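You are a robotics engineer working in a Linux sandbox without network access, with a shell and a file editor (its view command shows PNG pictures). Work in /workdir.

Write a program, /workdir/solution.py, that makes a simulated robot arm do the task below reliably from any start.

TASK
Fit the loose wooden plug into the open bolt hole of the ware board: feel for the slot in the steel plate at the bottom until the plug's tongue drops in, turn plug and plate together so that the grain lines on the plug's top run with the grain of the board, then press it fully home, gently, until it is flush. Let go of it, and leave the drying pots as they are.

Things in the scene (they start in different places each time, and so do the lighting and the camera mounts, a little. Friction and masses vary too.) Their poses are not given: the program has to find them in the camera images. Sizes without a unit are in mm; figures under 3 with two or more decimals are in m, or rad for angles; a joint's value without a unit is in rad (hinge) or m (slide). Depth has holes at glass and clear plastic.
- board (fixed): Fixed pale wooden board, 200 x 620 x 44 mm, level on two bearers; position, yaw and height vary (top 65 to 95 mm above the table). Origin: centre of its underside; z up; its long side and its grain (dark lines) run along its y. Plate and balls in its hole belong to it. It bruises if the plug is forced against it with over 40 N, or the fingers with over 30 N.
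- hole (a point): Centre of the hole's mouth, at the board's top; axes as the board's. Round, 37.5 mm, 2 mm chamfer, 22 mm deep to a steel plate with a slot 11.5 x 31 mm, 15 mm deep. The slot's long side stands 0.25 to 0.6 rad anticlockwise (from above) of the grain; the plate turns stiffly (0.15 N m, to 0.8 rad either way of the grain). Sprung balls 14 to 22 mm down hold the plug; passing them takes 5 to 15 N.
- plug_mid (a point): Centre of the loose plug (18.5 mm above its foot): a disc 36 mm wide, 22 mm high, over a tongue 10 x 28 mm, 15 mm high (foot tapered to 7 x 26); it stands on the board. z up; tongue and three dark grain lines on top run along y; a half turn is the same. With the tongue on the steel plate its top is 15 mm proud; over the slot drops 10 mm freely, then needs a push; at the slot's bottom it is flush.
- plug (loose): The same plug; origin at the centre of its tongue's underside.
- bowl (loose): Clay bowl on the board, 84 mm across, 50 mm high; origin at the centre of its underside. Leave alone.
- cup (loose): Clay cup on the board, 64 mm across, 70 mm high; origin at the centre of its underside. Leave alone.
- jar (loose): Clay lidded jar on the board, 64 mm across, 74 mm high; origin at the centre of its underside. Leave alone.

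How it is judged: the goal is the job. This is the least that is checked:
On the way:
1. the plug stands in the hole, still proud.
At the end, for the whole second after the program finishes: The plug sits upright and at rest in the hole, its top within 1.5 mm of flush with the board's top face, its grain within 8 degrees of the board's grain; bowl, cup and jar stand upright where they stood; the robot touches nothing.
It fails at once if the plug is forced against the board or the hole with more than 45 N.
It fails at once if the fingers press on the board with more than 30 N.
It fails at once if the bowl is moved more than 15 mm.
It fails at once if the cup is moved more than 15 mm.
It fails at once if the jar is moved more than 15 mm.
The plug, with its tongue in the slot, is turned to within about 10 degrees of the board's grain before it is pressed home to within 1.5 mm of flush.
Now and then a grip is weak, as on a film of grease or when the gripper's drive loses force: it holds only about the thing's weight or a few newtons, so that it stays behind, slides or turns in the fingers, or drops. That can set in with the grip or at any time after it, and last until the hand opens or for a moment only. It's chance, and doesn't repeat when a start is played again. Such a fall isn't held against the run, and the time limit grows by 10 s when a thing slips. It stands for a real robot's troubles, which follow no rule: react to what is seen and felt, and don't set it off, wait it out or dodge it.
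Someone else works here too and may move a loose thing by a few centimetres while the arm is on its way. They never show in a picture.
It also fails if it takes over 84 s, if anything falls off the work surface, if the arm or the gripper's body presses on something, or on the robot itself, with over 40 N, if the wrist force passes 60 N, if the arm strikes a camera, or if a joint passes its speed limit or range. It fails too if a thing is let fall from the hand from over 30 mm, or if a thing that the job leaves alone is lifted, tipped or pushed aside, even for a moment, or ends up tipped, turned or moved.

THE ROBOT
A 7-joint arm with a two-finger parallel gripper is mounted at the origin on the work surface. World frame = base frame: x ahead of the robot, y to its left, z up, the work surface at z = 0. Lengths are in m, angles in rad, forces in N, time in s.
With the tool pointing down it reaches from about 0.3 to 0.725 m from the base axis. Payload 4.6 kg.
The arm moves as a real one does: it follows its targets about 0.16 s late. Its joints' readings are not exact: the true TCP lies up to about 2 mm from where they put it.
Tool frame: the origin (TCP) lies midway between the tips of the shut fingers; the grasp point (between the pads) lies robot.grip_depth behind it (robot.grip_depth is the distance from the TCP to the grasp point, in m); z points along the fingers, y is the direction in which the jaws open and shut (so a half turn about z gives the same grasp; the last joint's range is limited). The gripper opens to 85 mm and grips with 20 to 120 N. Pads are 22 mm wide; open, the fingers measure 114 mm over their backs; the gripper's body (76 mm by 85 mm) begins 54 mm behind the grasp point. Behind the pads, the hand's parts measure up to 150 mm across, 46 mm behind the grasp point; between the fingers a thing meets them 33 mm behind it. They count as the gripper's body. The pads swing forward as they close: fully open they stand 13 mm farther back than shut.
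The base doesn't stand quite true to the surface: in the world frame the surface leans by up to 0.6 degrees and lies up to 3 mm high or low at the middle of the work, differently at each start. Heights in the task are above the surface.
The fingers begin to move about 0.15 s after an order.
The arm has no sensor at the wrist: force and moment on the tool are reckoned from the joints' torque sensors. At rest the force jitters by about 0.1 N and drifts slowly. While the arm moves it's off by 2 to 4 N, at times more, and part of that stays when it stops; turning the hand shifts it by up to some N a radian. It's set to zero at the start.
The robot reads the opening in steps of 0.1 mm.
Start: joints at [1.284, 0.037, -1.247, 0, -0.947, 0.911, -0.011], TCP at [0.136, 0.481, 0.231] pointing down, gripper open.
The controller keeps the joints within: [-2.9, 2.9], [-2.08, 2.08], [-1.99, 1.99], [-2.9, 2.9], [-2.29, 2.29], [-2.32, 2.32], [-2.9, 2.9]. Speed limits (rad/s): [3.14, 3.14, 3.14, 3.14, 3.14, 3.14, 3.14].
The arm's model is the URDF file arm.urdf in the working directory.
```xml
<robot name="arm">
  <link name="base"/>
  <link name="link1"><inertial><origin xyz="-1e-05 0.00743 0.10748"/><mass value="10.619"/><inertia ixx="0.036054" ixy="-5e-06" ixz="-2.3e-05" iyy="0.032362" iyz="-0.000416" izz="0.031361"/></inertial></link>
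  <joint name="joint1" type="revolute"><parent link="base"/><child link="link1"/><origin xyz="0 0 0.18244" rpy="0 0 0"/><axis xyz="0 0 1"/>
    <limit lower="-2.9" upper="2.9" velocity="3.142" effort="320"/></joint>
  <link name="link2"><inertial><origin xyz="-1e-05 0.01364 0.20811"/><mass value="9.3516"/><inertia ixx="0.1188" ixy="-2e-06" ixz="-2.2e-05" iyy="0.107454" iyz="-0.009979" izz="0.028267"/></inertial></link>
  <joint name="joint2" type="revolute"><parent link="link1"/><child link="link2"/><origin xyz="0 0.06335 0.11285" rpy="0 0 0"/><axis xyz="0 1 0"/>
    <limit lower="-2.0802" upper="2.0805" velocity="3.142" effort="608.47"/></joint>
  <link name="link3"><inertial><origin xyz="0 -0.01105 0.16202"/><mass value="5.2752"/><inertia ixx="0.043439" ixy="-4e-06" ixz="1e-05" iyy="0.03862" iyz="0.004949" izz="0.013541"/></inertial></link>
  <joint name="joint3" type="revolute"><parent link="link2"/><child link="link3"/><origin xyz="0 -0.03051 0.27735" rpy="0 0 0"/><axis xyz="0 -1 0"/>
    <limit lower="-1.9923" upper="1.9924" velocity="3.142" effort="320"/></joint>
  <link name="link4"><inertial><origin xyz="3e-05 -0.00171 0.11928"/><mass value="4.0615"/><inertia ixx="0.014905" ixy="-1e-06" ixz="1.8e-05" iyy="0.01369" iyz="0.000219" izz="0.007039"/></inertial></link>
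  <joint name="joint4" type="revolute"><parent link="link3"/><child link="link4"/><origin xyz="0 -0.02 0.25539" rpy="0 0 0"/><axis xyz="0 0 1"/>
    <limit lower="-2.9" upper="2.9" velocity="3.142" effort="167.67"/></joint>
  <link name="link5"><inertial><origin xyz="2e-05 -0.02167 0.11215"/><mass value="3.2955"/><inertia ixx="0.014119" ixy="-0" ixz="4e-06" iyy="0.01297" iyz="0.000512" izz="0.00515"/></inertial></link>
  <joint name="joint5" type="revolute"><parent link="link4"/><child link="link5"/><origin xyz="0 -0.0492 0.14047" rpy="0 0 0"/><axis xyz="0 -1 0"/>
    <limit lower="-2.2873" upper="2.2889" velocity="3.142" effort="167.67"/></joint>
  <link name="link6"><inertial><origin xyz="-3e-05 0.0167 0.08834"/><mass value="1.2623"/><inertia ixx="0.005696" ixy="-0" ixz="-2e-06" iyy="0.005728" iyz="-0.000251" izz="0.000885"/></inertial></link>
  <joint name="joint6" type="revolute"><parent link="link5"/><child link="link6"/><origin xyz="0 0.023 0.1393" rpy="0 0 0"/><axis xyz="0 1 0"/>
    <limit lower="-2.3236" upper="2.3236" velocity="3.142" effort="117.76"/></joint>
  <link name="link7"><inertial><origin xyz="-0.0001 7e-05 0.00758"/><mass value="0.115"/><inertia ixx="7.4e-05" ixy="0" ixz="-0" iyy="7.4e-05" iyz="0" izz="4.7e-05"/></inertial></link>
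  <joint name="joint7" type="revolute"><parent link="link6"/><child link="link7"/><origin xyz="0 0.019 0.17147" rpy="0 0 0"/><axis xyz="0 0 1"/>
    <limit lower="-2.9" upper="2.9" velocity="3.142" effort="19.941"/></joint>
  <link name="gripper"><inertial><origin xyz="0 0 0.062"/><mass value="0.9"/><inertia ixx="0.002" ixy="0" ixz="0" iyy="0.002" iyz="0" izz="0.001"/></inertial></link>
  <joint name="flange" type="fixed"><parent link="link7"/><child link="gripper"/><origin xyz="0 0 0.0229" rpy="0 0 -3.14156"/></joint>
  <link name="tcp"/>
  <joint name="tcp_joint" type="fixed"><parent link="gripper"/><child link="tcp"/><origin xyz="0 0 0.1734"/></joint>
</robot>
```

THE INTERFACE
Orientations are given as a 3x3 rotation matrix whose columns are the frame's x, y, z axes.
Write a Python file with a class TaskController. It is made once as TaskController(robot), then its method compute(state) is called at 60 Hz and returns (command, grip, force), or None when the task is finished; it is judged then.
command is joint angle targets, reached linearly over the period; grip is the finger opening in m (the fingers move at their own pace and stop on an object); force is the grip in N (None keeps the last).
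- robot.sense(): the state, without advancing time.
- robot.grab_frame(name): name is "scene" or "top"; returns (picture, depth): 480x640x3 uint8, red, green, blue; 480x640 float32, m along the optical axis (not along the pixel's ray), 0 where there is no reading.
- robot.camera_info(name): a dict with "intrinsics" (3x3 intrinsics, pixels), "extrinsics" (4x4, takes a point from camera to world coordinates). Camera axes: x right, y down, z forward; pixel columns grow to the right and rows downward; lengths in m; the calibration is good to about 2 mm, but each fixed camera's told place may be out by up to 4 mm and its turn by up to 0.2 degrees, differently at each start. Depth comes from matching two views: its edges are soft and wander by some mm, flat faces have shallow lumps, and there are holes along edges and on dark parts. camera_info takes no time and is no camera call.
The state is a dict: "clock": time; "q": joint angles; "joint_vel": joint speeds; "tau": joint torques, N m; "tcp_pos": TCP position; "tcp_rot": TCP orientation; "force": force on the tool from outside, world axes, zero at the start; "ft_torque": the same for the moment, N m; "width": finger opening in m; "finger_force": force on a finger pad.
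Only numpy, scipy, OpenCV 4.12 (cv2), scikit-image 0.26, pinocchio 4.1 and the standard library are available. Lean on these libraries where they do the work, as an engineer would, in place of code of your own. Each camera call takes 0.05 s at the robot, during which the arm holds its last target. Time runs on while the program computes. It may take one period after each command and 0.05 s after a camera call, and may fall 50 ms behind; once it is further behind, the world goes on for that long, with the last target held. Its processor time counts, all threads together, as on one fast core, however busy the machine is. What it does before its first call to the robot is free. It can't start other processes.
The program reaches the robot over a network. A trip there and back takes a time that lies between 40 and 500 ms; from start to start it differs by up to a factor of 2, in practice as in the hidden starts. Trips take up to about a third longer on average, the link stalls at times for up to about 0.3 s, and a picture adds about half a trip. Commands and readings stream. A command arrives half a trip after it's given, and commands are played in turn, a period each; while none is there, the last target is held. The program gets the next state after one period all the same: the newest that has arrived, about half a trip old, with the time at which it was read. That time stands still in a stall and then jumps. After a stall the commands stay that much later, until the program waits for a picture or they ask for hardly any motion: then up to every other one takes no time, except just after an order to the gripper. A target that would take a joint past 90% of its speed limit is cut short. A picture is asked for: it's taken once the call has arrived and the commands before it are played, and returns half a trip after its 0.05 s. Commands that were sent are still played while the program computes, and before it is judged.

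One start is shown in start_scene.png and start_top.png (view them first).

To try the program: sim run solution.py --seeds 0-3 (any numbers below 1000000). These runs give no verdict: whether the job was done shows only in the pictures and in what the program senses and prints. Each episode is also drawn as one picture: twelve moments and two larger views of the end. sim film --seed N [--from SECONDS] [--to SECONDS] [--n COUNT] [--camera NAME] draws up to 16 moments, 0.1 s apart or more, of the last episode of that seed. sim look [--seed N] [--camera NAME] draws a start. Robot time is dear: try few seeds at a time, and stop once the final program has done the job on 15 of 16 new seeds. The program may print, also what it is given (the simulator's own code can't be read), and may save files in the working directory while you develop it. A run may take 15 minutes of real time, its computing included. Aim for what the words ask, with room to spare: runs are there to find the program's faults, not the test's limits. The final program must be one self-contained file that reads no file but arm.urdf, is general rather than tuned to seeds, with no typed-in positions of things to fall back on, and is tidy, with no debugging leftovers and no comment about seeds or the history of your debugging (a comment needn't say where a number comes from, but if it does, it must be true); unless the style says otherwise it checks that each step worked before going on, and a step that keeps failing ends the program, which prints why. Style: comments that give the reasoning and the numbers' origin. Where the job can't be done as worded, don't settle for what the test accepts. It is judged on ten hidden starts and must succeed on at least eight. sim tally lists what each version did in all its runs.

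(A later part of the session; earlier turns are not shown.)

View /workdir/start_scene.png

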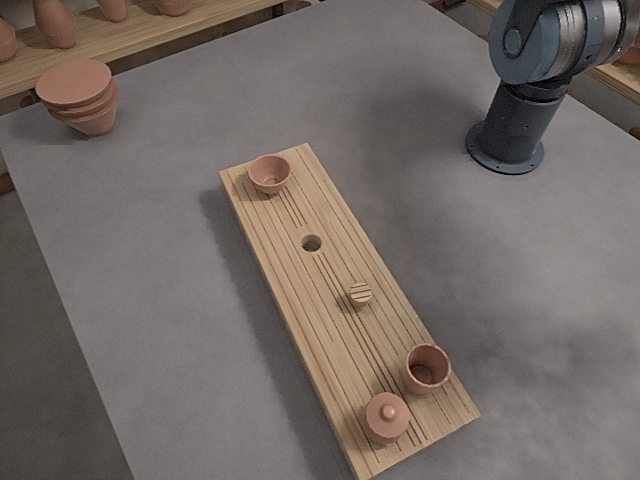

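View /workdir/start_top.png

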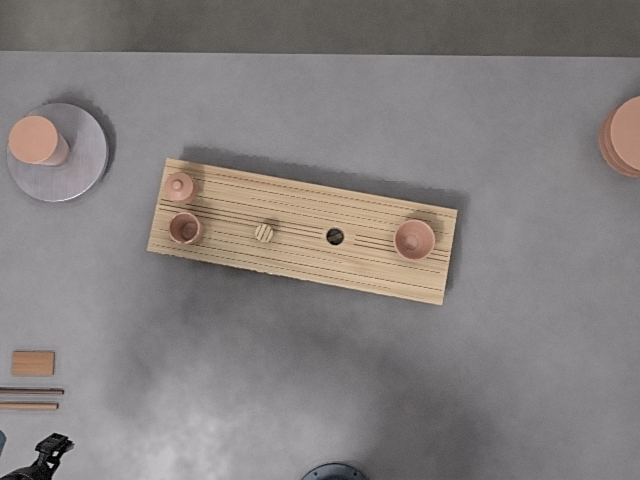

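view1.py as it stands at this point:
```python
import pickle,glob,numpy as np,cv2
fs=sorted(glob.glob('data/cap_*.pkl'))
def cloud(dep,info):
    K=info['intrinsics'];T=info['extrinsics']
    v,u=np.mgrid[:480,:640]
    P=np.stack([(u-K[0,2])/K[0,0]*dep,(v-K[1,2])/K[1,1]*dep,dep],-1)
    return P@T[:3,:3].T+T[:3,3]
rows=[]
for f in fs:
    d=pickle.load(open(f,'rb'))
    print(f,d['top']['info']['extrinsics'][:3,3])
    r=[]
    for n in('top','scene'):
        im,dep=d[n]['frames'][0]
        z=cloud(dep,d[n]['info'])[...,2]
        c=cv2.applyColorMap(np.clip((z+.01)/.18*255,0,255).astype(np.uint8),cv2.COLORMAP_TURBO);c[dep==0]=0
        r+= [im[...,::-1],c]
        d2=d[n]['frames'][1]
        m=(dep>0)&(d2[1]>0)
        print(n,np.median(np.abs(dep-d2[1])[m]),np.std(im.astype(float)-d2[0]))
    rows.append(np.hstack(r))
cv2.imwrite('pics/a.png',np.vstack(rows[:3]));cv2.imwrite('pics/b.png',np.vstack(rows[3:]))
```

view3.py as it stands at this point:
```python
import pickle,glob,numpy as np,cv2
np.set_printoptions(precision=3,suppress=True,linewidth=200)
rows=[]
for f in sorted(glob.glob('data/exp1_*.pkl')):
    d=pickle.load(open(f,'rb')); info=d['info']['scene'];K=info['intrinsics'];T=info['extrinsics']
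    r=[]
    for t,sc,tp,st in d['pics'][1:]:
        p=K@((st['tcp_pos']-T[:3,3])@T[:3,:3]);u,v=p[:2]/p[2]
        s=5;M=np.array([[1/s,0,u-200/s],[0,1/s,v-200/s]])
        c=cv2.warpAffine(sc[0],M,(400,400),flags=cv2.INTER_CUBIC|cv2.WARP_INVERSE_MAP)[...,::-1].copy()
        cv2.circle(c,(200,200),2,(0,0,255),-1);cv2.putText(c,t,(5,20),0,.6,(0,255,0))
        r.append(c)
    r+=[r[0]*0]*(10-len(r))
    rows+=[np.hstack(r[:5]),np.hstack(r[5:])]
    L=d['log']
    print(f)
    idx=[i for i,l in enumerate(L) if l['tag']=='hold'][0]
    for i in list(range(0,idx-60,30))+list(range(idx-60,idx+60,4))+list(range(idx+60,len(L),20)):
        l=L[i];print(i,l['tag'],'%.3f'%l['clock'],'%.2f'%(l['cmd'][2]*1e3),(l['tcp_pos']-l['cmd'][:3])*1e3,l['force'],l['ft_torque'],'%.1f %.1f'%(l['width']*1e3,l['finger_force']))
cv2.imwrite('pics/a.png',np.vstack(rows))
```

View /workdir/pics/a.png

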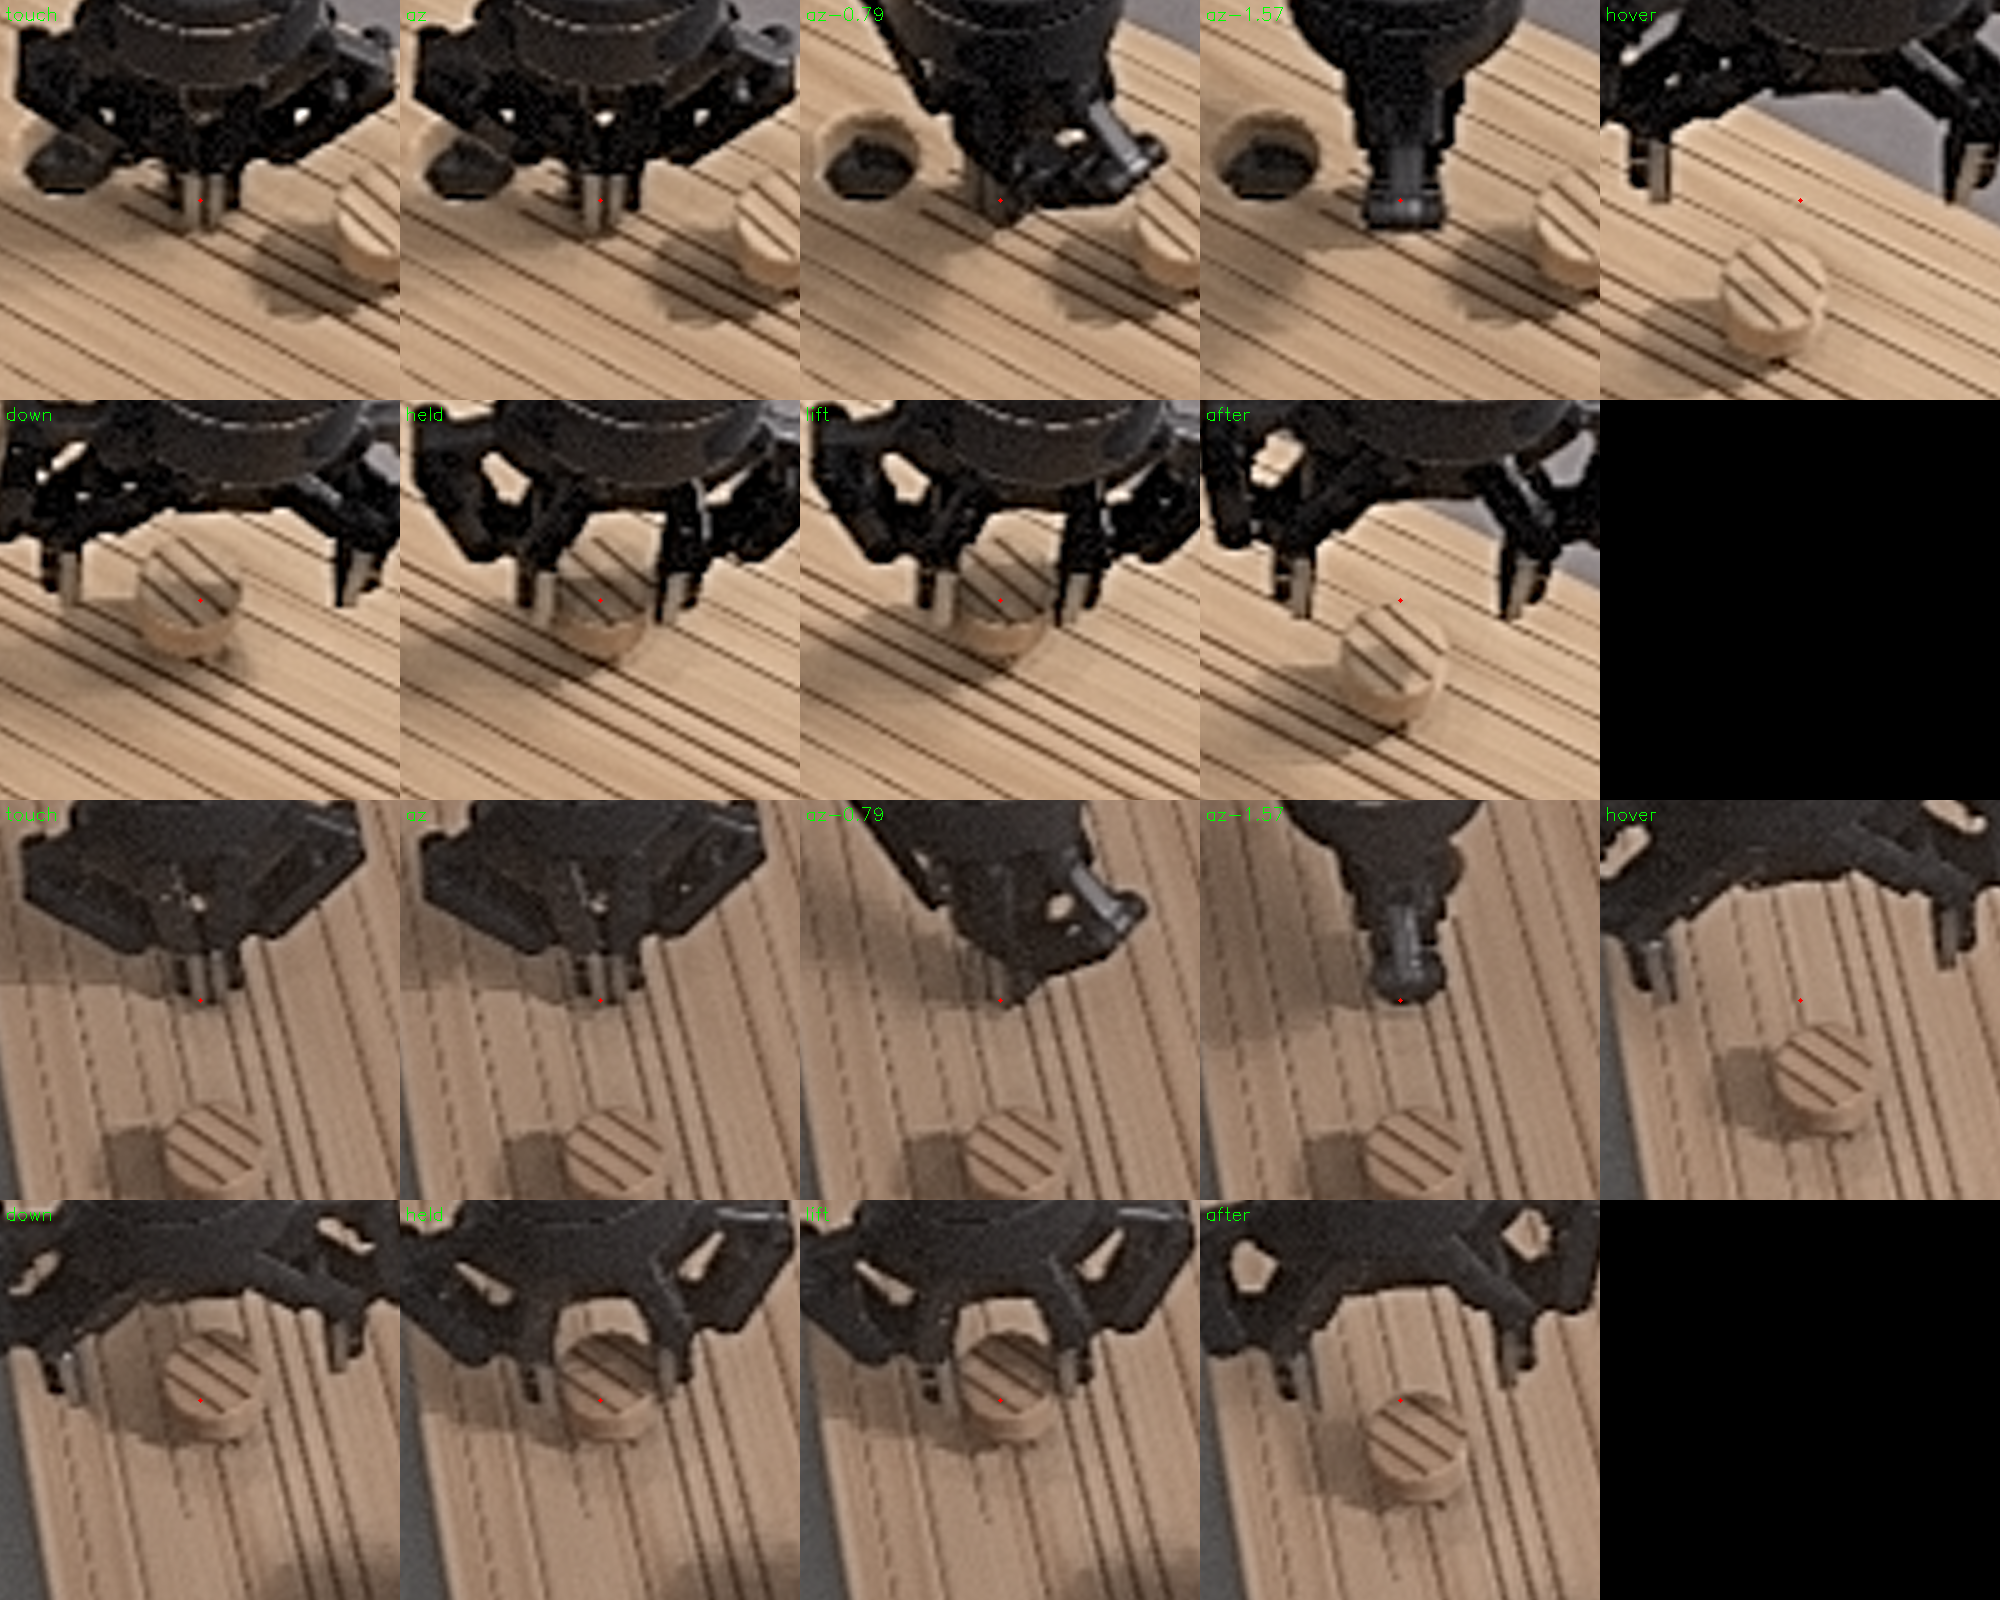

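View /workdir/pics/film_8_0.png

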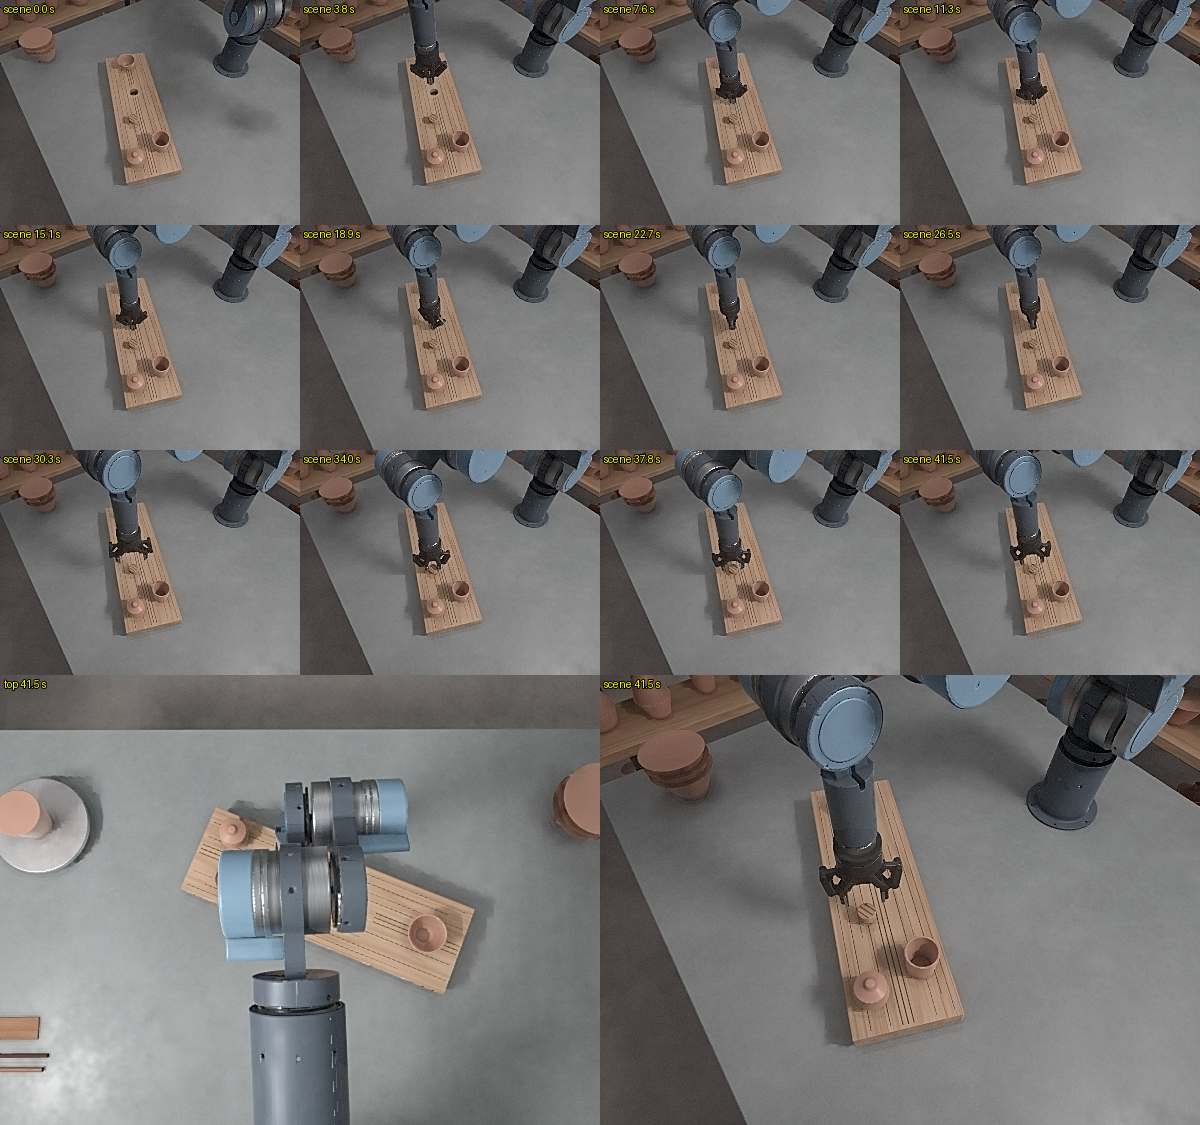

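```bash
cd /workdir; cat > vis.py <<'E'
import cv2
import numpy as np
from scipy import ndimage

MM = 1e-3
BOARD_SIZE = np.array([200, 620]) * MM
BOARD_TOP_RANGE = (55 * MM, 105 * MM)
HOLE_RADIUS = 18.75 * MM
CHAMFER = 2 * MM
PLUG_RADIUS = 18 * MM
PLUG_HEIGHT = 37 * MM
LINES = ((-10 * MM, 13.5 * MM), (0.0, 16.5 * MM), (10 * MM, 13.5 * MM))

class Failure(Exception):
    pass

def unit(a):
    return np.array([np.cos(a), np.sin(a)])

def grid(half, step):
    n = round(half / step)
    return np.meshgrid(np.arange(-n, n + 1) * step, np.arange(-n, n + 1) * step)

def peak(score, step):
    row, col = np.unravel_index(score.argmax(), score.shape)
    return (np.array([col, row]) - (score.shape[0] - 1) / 2) * step, score[row, col]

class Camera:
    def __init__(self, info):
        self.K = info["intrinsics"]
        self.R, self.origin = info["extrinsics"][:3, :3], info["extrinsics"][:3, 3]
        col, row = np.meshgrid(np.arange(640), np.arange(480))
        self.rays = (np.dstack([col, row, np.ones_like(col)]) @ (self.R @ np.linalg.inv(self.K)).T).astype(np.float32)
        self.plane = None
    def points(self, depth):
        return self.rays * np.where(depth > 0, depth, np.nan)[..., None] + self.origin.astype(np.float32)
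    def level(self, x, y):
        return self.plane[0] * x + self.plane[1] * y + self.plane[2]
    def heights(self, P):
        return P[..., 2] - self.level(P[..., 0], P[..., 1])
    def fit_plane(self, pts):
        self.plane = np.array([0, 0, np.median(pts[:, 2])])
        for band in (8 * MM, 6 * MM, 6 * MM):
            on = pts[np.abs(self.heights(pts)) < band].astype(float)
            self.plane = np.linalg.lstsq(np.c_[on[:, :2], np.ones(len(on))], on[:, 2], rcond=None)[0]
    def rectify(self, image, centre, height, half, step, interp=cv2.INTER_CUBIC):
        x, y = grid(half, step)
        x, y = x + centre[0], y + centre[1]
        p = (np.dstack([x, y, self.level(x, y) + height]) - self.origin) @ (self.R @ self.K.T)
        return cv2.remap(image, (p[..., :2] / p[..., 2:]).astype(np.float32), None, interp)
    def azimuth(self, xy):
        d = self.origin[:2] - xy
        return np.arctan2(d[1], d[0])

def find_board(cam, depth):
    P = cam.points(depth)
    band = (P[..., 2] > BOARD_TOP_RANGE[0]) & (P[..., 2] < BOARD_TOP_RANGE[1])
    labels, _ = ndimage.label(band)
    blob = labels == 1 + np.bincount(labels.ravel())[1:].argmax()
    cam.fit_plane(P[blob])
    face = ndimage.binary_opening(blob & (np.abs(cam.heights(P)) < 8 * MM))
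    centre, size, angle = cv2.minAreaRect(P[face][:, :2])
    grain = np.radians(angle) + (np.pi / 2 if size[0] < size[1] else 0)
    return np.array(centre), grain % np.pi, sorted(size)

def on_board(P, centre, grain, margin):
    d = P[..., :2] - centre
    return (np.abs(d @ unit(grain)) < BOARD_SIZE[1] / 2 - margin) & (np.abs(d @ unit(grain + np.pi / 2)) < BOARD_SIZE[0] / 2 - margin)

def grey(picture):
    return cv2.cvtColor(picture, cv2.COLOR_RGB2GRAY).astype(np.float32)

def rough_hole(cam, picture, depth, centre, grain):
    P = cam.points(depth)
    sunk = on_board(P, centre, grain, 20 * MM) & (cam.heights(P) < -10 * MM)
    labels, n = ndimage.label(sunk)
    blob = labels == 1 + np.bincount(labels.ravel())[1:].argmax()
    return np.median(P[blob][:, :2], axis=0)

def fit_hole(cam, picture, guess):
    step = 0.25 * MM
    x, y = grid(HOLE_RADIUS + 4 * MM, step)
    r = np.hypot(x, y) - HOLE_RADIUS
    near = np.cos(np.arctan2(y, x) - cam.azimuth(guess)) > 0
    kernel = (near * r / MM * np.exp(-0.5 * (r / MM) ** 2)).astype(np.float32)
    patch = cam.rectify(grey(picture), guess, -CHAMFER, HOLE_RADIUS + 18 * MM, step)
    shift, score = peak(cv2.matchTemplate(patch, kernel - near * (np.abs(r) < 3 * MM) * np.float32(kernel.sum() / (near * (np.abs(r) < 3 * MM)).sum()), cv2.TM_CCORR), step)
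    return guess + shift, score / np.abs(kernel).sum()

def line_template(angle, step):
    x, y = grid(PLUG_RADIUS, step)
    along, across = x * np.cos(angle) + y * np.sin(angle), y * np.cos(angle) - x * np.sin(angle)
    ink = sum(np.exp(-0.5 * ((across - o) / (1.0 * MM)) ** 2) / (1 + np.exp((np.abs(along) - h) / (0.6 * MM))) for o, h in LINES)
    inside = np.hypot(x, y) <= PLUG_RADIUS
    ink = (ink - ink[inside].mean()) * inside
    return (ink / np.linalg.norm(ink)).astype(np.float32), inside.astype(np.float32)

def ridges(cam, picture, centre, height, half, step):
    patch = np.log(np.maximum(cam.rectify(grey(picture), centre, height, half, step), 10))
    n = 2 * round(2.5 * MM / step) + 1
    return np.minimum(cv2.morphologyEx(patch, cv2.MORPH_BLACKHAT, cv2.getStructuringElement(cv2.MORPH_ELLIPSE, (n, n))), 0.5)

def fit_plug(cam, picture, guess, height, reach):
    centre, angles = guess, np.arange(0, np.pi, np.radians(6))
    for step, reach in ((1 * MM, reach), (0.25 * MM, 2 * MM)):
        patch = ridges(cam, picture, centre, height, PLUG_RADIUS + reach, step)
        fits = []
        for a in angles:
            t, m = line_template(a, step)
            fits.append((*peak(cv2.matchTemplate(patch, t, cv2.TM_CCOEFF_NORMED, mask=m), step), a))
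        shift, score, angle = max(fits, key=lambda f: f[1])
        centre, angles = centre + shift, angle + np.radians(np.arange(-4, 4.1, 1))
    return centre, angle % np.pi, score

def rough_plug(cam, depth, centre, grain):
    P = cam.points(depth)
    h = cam.heights(P)
    labels, n = ndimage.label(on_board(P, centre, grain, 0) & (h > 20 * MM))
    out = []
    for i, box in enumerate(ndimage.find_objects(labels), 1):
        m = labels[box] == i
        pts, hs = P[box][m], h[box][m]
        if len(pts) < 60: continue
        top = np.percentile(hs, 80)
        size = 2 * cv2.minEnclosingCircle(pts[:, :2].copy())[1]
        out.append((np.median(pts[hs > top - 6 * MM][:, :2], axis=0), top, size, len(pts)))
    return out
E
cat > t1.py <<'E'
import pickle,glob,time
from vis import *
np.set_printoptions(precision=1,suppress=True,linewidth=200)
rows=[];acc=[]
def show(cam,im,c,h,r,ang=None):
    p=cam.rectify(im,c,h,.03,.00025)[...,::-1].copy()
    for a in np.arange(0,6.28,.2): cv2.circle(p,tuple(np.round(120+unit(a)*r/.00025).astype(int).tolist()),1,(0,255,0),-1)
    if ang is not None:
        for o,l in LINES:
            for s in(-1,1): cv2.circle(p,tuple(np.round(120+(unit(ang)*l*s+unit(ang+np.pi/2)*o)/.00025).astype(int).tolist()),2,(0,0,255),-1)
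    return p
for f in sorted(glob.glob('data/cap_*.pkl')):
    d=pickle.load(open(f,'rb'))
    top,sc=Camera(d['top']['info']),Camera(d['scene']['info'])
    for k in range(2):
        ti,td=d['top']['frames'][k];si,sd=d['scene']['frames'][k]
        t0=time.process_time()
        c,g,size=find_board(top,td)
        P=sc.points(sd);sc.fit_plane(P[on_board(P,c,g,.015)])
        h0=rough_hole(top,ti,td,c,g);ht,s1=fit_hole(top,ti,h0);hs,s2=fit_hole(sc,si,ht)
        res=[];r=[show(top,ti,ht,-.002,HOLE_RADIUS),show(sc,si,hs,-.002,HOLE_RADIUS)]
        for cam,im,dp in((top,ti,td),(sc,si,sd)):
            b=rough_plug(cam,dp,c,g)
            if k==0:print('   ',[(round(x[1]*1e3),round(x[2]*1e3),x[3]) for x in b])
            b=min(b,key=lambda x:abs(x[1]-.037)+abs(x[2]-.036))
            res.append(fit_plug(cam,im,b[0],.037,.008));r.append(show(cam,im,res[-1][0],.037,.018,res[-1][1]))
            p=ridges(cam,im,res[-1][0],.037,.025,.00025)
            acc.append(cv2.warpAffine(p,cv2.getRotationMatrix2D((100,100),np.degrees(res[-1][1]),1),(201,201)))
        print(np.array(size)*1e3,'hole on board',np.array([(ht-c)@unit(g),(ht-c)@unit(g+1.5708)])*1e3,'dhole',(hs-ht)*1e3,'dplug',(res[1][0]-res[0][0])*1e3,np.degrees([res[0][1],res[1][1]]),'%.2f %.2f | %.0f %.0f'%(res[0][2],res[1][2],s1,s2),'%.2f'%(time.process_time()-t0))
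    rows.append(np.hstack(r))
a=np.mean(acc,0);cv2.imwrite('pics/b.png',cv2.resize((a/a.max()*255).astype('uint8'),None,fx=3,fy=3))
np.set_printoptions(precision=2)
print(a[::4,70:130].mean(1));print(a[100,::4]);print(a[60,::4]);print(a[140,::4])
cv2.imwrite('pics/a.png',np.vstack([np.hstack(rows[i:i+2]) for i in(0,2,4)]))
E
python t1.py
python - <<'E'
import pickle,glob,numpy as np
d=pickle.load(open(sorted(glob.glob('/workdir/data/exp1_*.pkl'))[0],'rb'));L=d['log']
for i in range(800,1400,15): print(i,round(L[i]['tau'][6],3),round(L[i]['joint_vel'][6],3),round(L[i]['ft_torque'][2],3),end=' | ')
print(L[800]['q'])
E
```

View /workdir/pics/a.png

```text
800 -0.096 -0.0 0.108 | 815 0.432 0.005 0.103 | 830 0.869 0.722 0.064 | 845 0.499 1.369 0.143 | 860 -0.308 0.889 -0.06 | 875 -0.038 0.109 -0.113 | 890 0.17 0.007 -0.038 | 905 0.199 -0.0 -0.034 | 920 0.769 0.347 0.043 | 935 0.556 1.219 -0.078 | 950 -0.241 1.208 -0.195 | 965 -0.46 0.305 -0.283 | 980 -0.093 0.02 -0.287 | 995 -0.084 -0.0 -0.314 | 1010 -0.115 0.0 -0.333 | 1025 -0.234 -0.0 -0.347 | 1040 -0.475 0.0 -0.355 | 1055 -0.549 -0.001 -0.331 | 1070 -0.602 -0.001 -0.387 | 1085 -0.591 -0.0 -0.392 | 1100 -0.364 0.0 -0.341 | 1115 -0.135 0.0 -0.287 | 1130 -0.076 0.0 -0.292 | 1145 -0.075 0.006 -0.309 | 1160 -0.087 0.014 -0.311 | 1175 -0.104 0.003 -0.338 | 1190 -0.055 -0.0 -0.282 | 1205 -0.087 -0.0 -0.287 | 1220 -0.536 -0.022 -0.313 | 1235 -0.47 -0.007 -0.248 | 1250 -0.472 -0.001 -0.247 | 1265 -0.49 -0.0 -0.263 | 1280 -0.921 -0.242 -0.336 | 1295 -1.003 -1.084 -0.21 | 1310 -0.658 -1.804 -0.101 | 1325 -0.019 -1.795 0.089 | 1340 0.266 -1.059 0.041 | 1355 0.116 -0.242 -0.003 | 1370 0.441 0.009 0.07 | 1385 0.369 0.187 0.069 | [ 8.76948421e-02  2.94729803e-01 -1.31694099e+00 -8.08380577e-05
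 -7.80645795e-01  7.49260679e-01 -7.96220552e-01]
Traceback (most recent call last):
  File "/workdir/t1.py", line 18, in <module>
    c,g,size=find_board(top,td)
             ~~~~~~~~~~^^^^^^^^
  File "/workdir/vis.py", line 62, in find_board
    centre, size, angle = cv2.minAreaRect(P[face][:, :2])
                          ~~~~~~~~~~~~~~~^^^^^^^^^^^^^^^^
cv2.error: OpenCV(4.12.0) /io/opencv/modules/imgproc/src/convhull.cpp:143: error: (-215:Assertion failed) total >= 0 && (depth == CV_32F || depth == CV_32S) in function 'convexHull'
```

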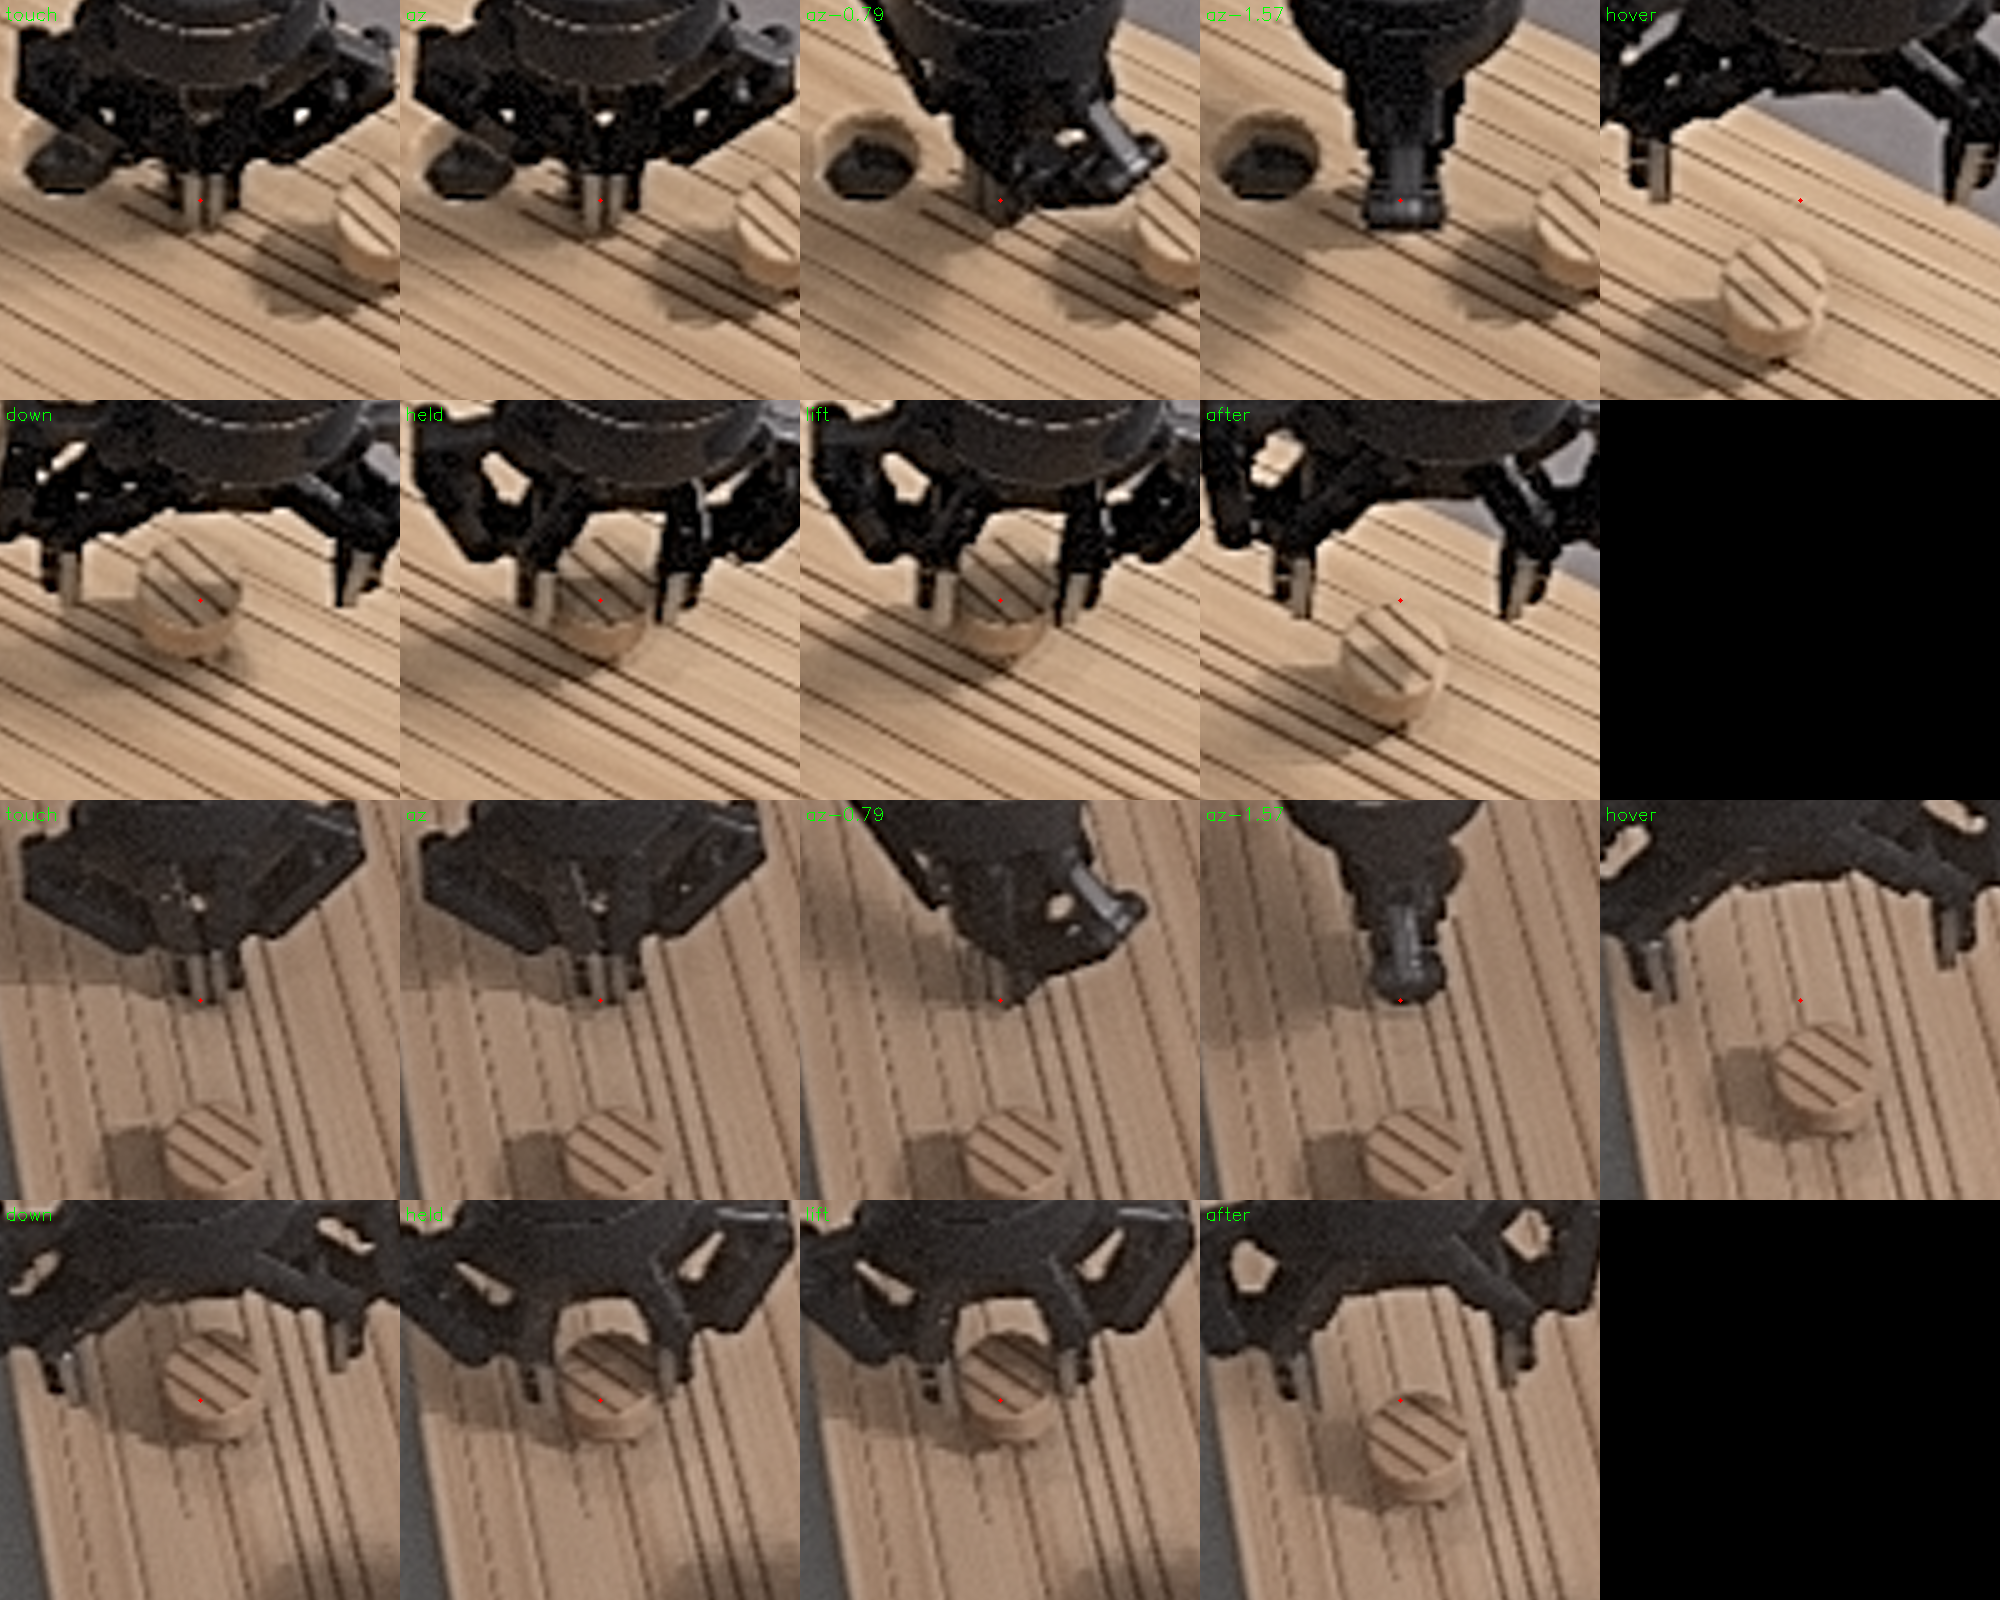

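```bash
cd /workdir; sed -i 's/cv2.minAreaRect(P\[face\]\[:, :2\])/cv2.minAreaRect(P[face][:, :2].astype(np.float32))/; s/pts\[:, :2\].copy()/pts[:, :2].astype(np.float32)/' vis.py; python t1.py
```

View /workdir/pics/a.png

```text
    [(38, 94, 886), (62, 71, 825), (35, 39, 263), (49, 71, 353)]
    [(40, 105, 773), (37, 47, 313), (59, 83, 1155), (62, 80, 1288)]
[199.  618.1] hole on board [-69.    0.4] dhole [0.  3.3] dplug [0.2 3.1] [35. 36.] 0.95 0.95 | 48 41 2.97
[199.4 617.2] hole on board [-69.4   1.1] dhole [0.2 3.3] dplug [-0.2  3. ] [35. 36.] 0.95 0.95 | 48 41 3.02
    [(64, 72, 785), (52, 68, 377), (35, 40, 234), (39, 32, 81), (38, 92, 912)]
    [(42, 113, 764), (37, 46, 340), (59, 85, 1141), (63, 77, 1412)]
[199.  620.4] hole on board [-69.1  -0.9] dhole [-7.8  0.5] dplug [-7.3  1.4] [175. 175.] 0.86 0.95 | 44 43 2.69
[201.5 618.8] hole on board [-70.1  -0.4] dhole [-7.8  0.5] dplug [-7.3  1.1] [175. 175.] 0.86 0.95 | 43 43 3.05
    [(64, 73, 808), (38, 39, 235), (50, 74, 512), (36, 90, 808)]
    [(41, 113, 776), (38, 49, 338), (60, 87, 1089), (63, 74, 1340)]
[202.7 620.9] hole on board [-70.7  -0.2] dhole [-7.2 -0.5] dplug [-7.5 -0.6] [107. 107.] 0.93 0.95 | 47 38 2.65
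[202.1 623.2] hole on board [-71.    0.2] dhole [-7.2 -0.5] dplug [-7.2 -1.5] [107. 107.] 0.93 0.95 | 47 38 2.86
    [(38, 91, 891), (36, 39, 219), (65, 70, 809), (51, 76, 492)]
    [(41, 105, 1018), (37, 46, 358), (60, 84, 1376), (62, 84, 1526)]
[200.6 622.1] hole on board [-68.8   1.3] dhole [ 1.8 -6.2] dplug [ 2.7 -5.9] [95. 95.] 0.93 0.97 | 42 48 2.45
[200.2 622.4] hole on board [-70.7   0.1] dhole [ 1.8 -6.2] dplug [ 2.8 -6.3] [95. 95.] 0.93 0.97 | 42 48 2.84
    [(64, 77, 864), (52, 78, 561), (38, 38, 238), (36, 84, 739)]
    [(41, 104, 872), (37, 43, 339), (60, 81, 1245), (62, 70, 1610)]
[198.6 617.2] hole on board [-71.1   0. ] dhole [ 2.  -0.8] dplug [2.  0.1] [2. 2.] 0.92 0.92 | 45 46 2.85
[199.  618.5] hole on board [-68.2   0.2] dhole [ 2.  -0.5] dplug [1.8 0.3] [1. 2.] 0.93 0.91 | 45 46 2.99
    [(63, 76, 792), (51, 75, 523), (35, 39, 239), (38, 91, 815)]
    [(41, 115, 899), (37, 47, 376), (59, 80, 1165), (63, 71, 1566)]
[202.7 620. ] hole on board [-69.8   0.4] dhole [0.5 1.5] dplug [1.1 1.8] [15. 15.] 0.90 0.95 | 47 44 2.66
[201.7 621.8] hole on board [-70.2  -0.4] dhole [0.5 1.8] dplug [1.5 1.9] [14. 15.] 0.90 0.95 | 47 45 3.02
[0.03 0.05 0.06 0.07 0.08 0.07 0.06 0.06 0.05 0.03 0.02 0.01 0.01 0.05 0.28 0.42 0.32 0.08 0.   0.01 0.01 0.01 0.01 0.06 0.28 0.41 0.3  0.07 0.01 0.01 0.01 0.01 0.01 0.07 0.31 0.42 0.28 0.06 0.
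 0.01 0.01 0.01 0.04 0.09 0.12 0.12 0.09 0.07 0.07 0.08 0.05]
[0.01 0.01 0.02 0.05 0.1  0.12 0.12 0.14 0.21 0.31 0.37 0.38 0.38 0.39 0.4  0.41 0.42 0.43 0.42 0.4  0.4  0.4  0.4  0.41 0.41 0.42 0.42 0.42 0.43 0.42 0.41 0.41 0.42 0.43 0.43 0.43 0.43 0.41 0.38
 0.37 0.35 0.27 0.15 0.1  0.12 0.12 0.08 0.04 0.04 0.08 0.09]
[0.08 0.11 0.12 0.1  0.07 0.09 0.08 0.07 0.07 0.06 0.09 0.16 0.24 0.31 0.36 0.37 0.38 0.39 0.4  0.4  0.41 0.42 0.42 0.41 0.41 0.42 0.43 0.44 0.44 0.44 0.43 0.42 0.42 0.41 0.39 0.36 0.36 0.32 0.22
 0.13 0.11 0.1  0.08 0.07 0.04 0.05 0.07 0.09 0.08 0.03 0.  ]
[0.01 0.01 0.03 0.05 0.06 0.08 0.08 0.08 0.09 0.11 0.13 0.21 0.29 0.34 0.34 0.37 0.4  0.42 0.43 0.43 0.41 0.39 0.38 0.4  0.42 0.43 0.44 0.44 0.42 0.42 0.41 0.42 0.41 0.42 0.42 0.41 0.38 0.32 0.23
 0.11 0.03 0.02 0.06 0.07 0.06 0.03 0.02 0.03 0.04 0.06 0.1 ]
```

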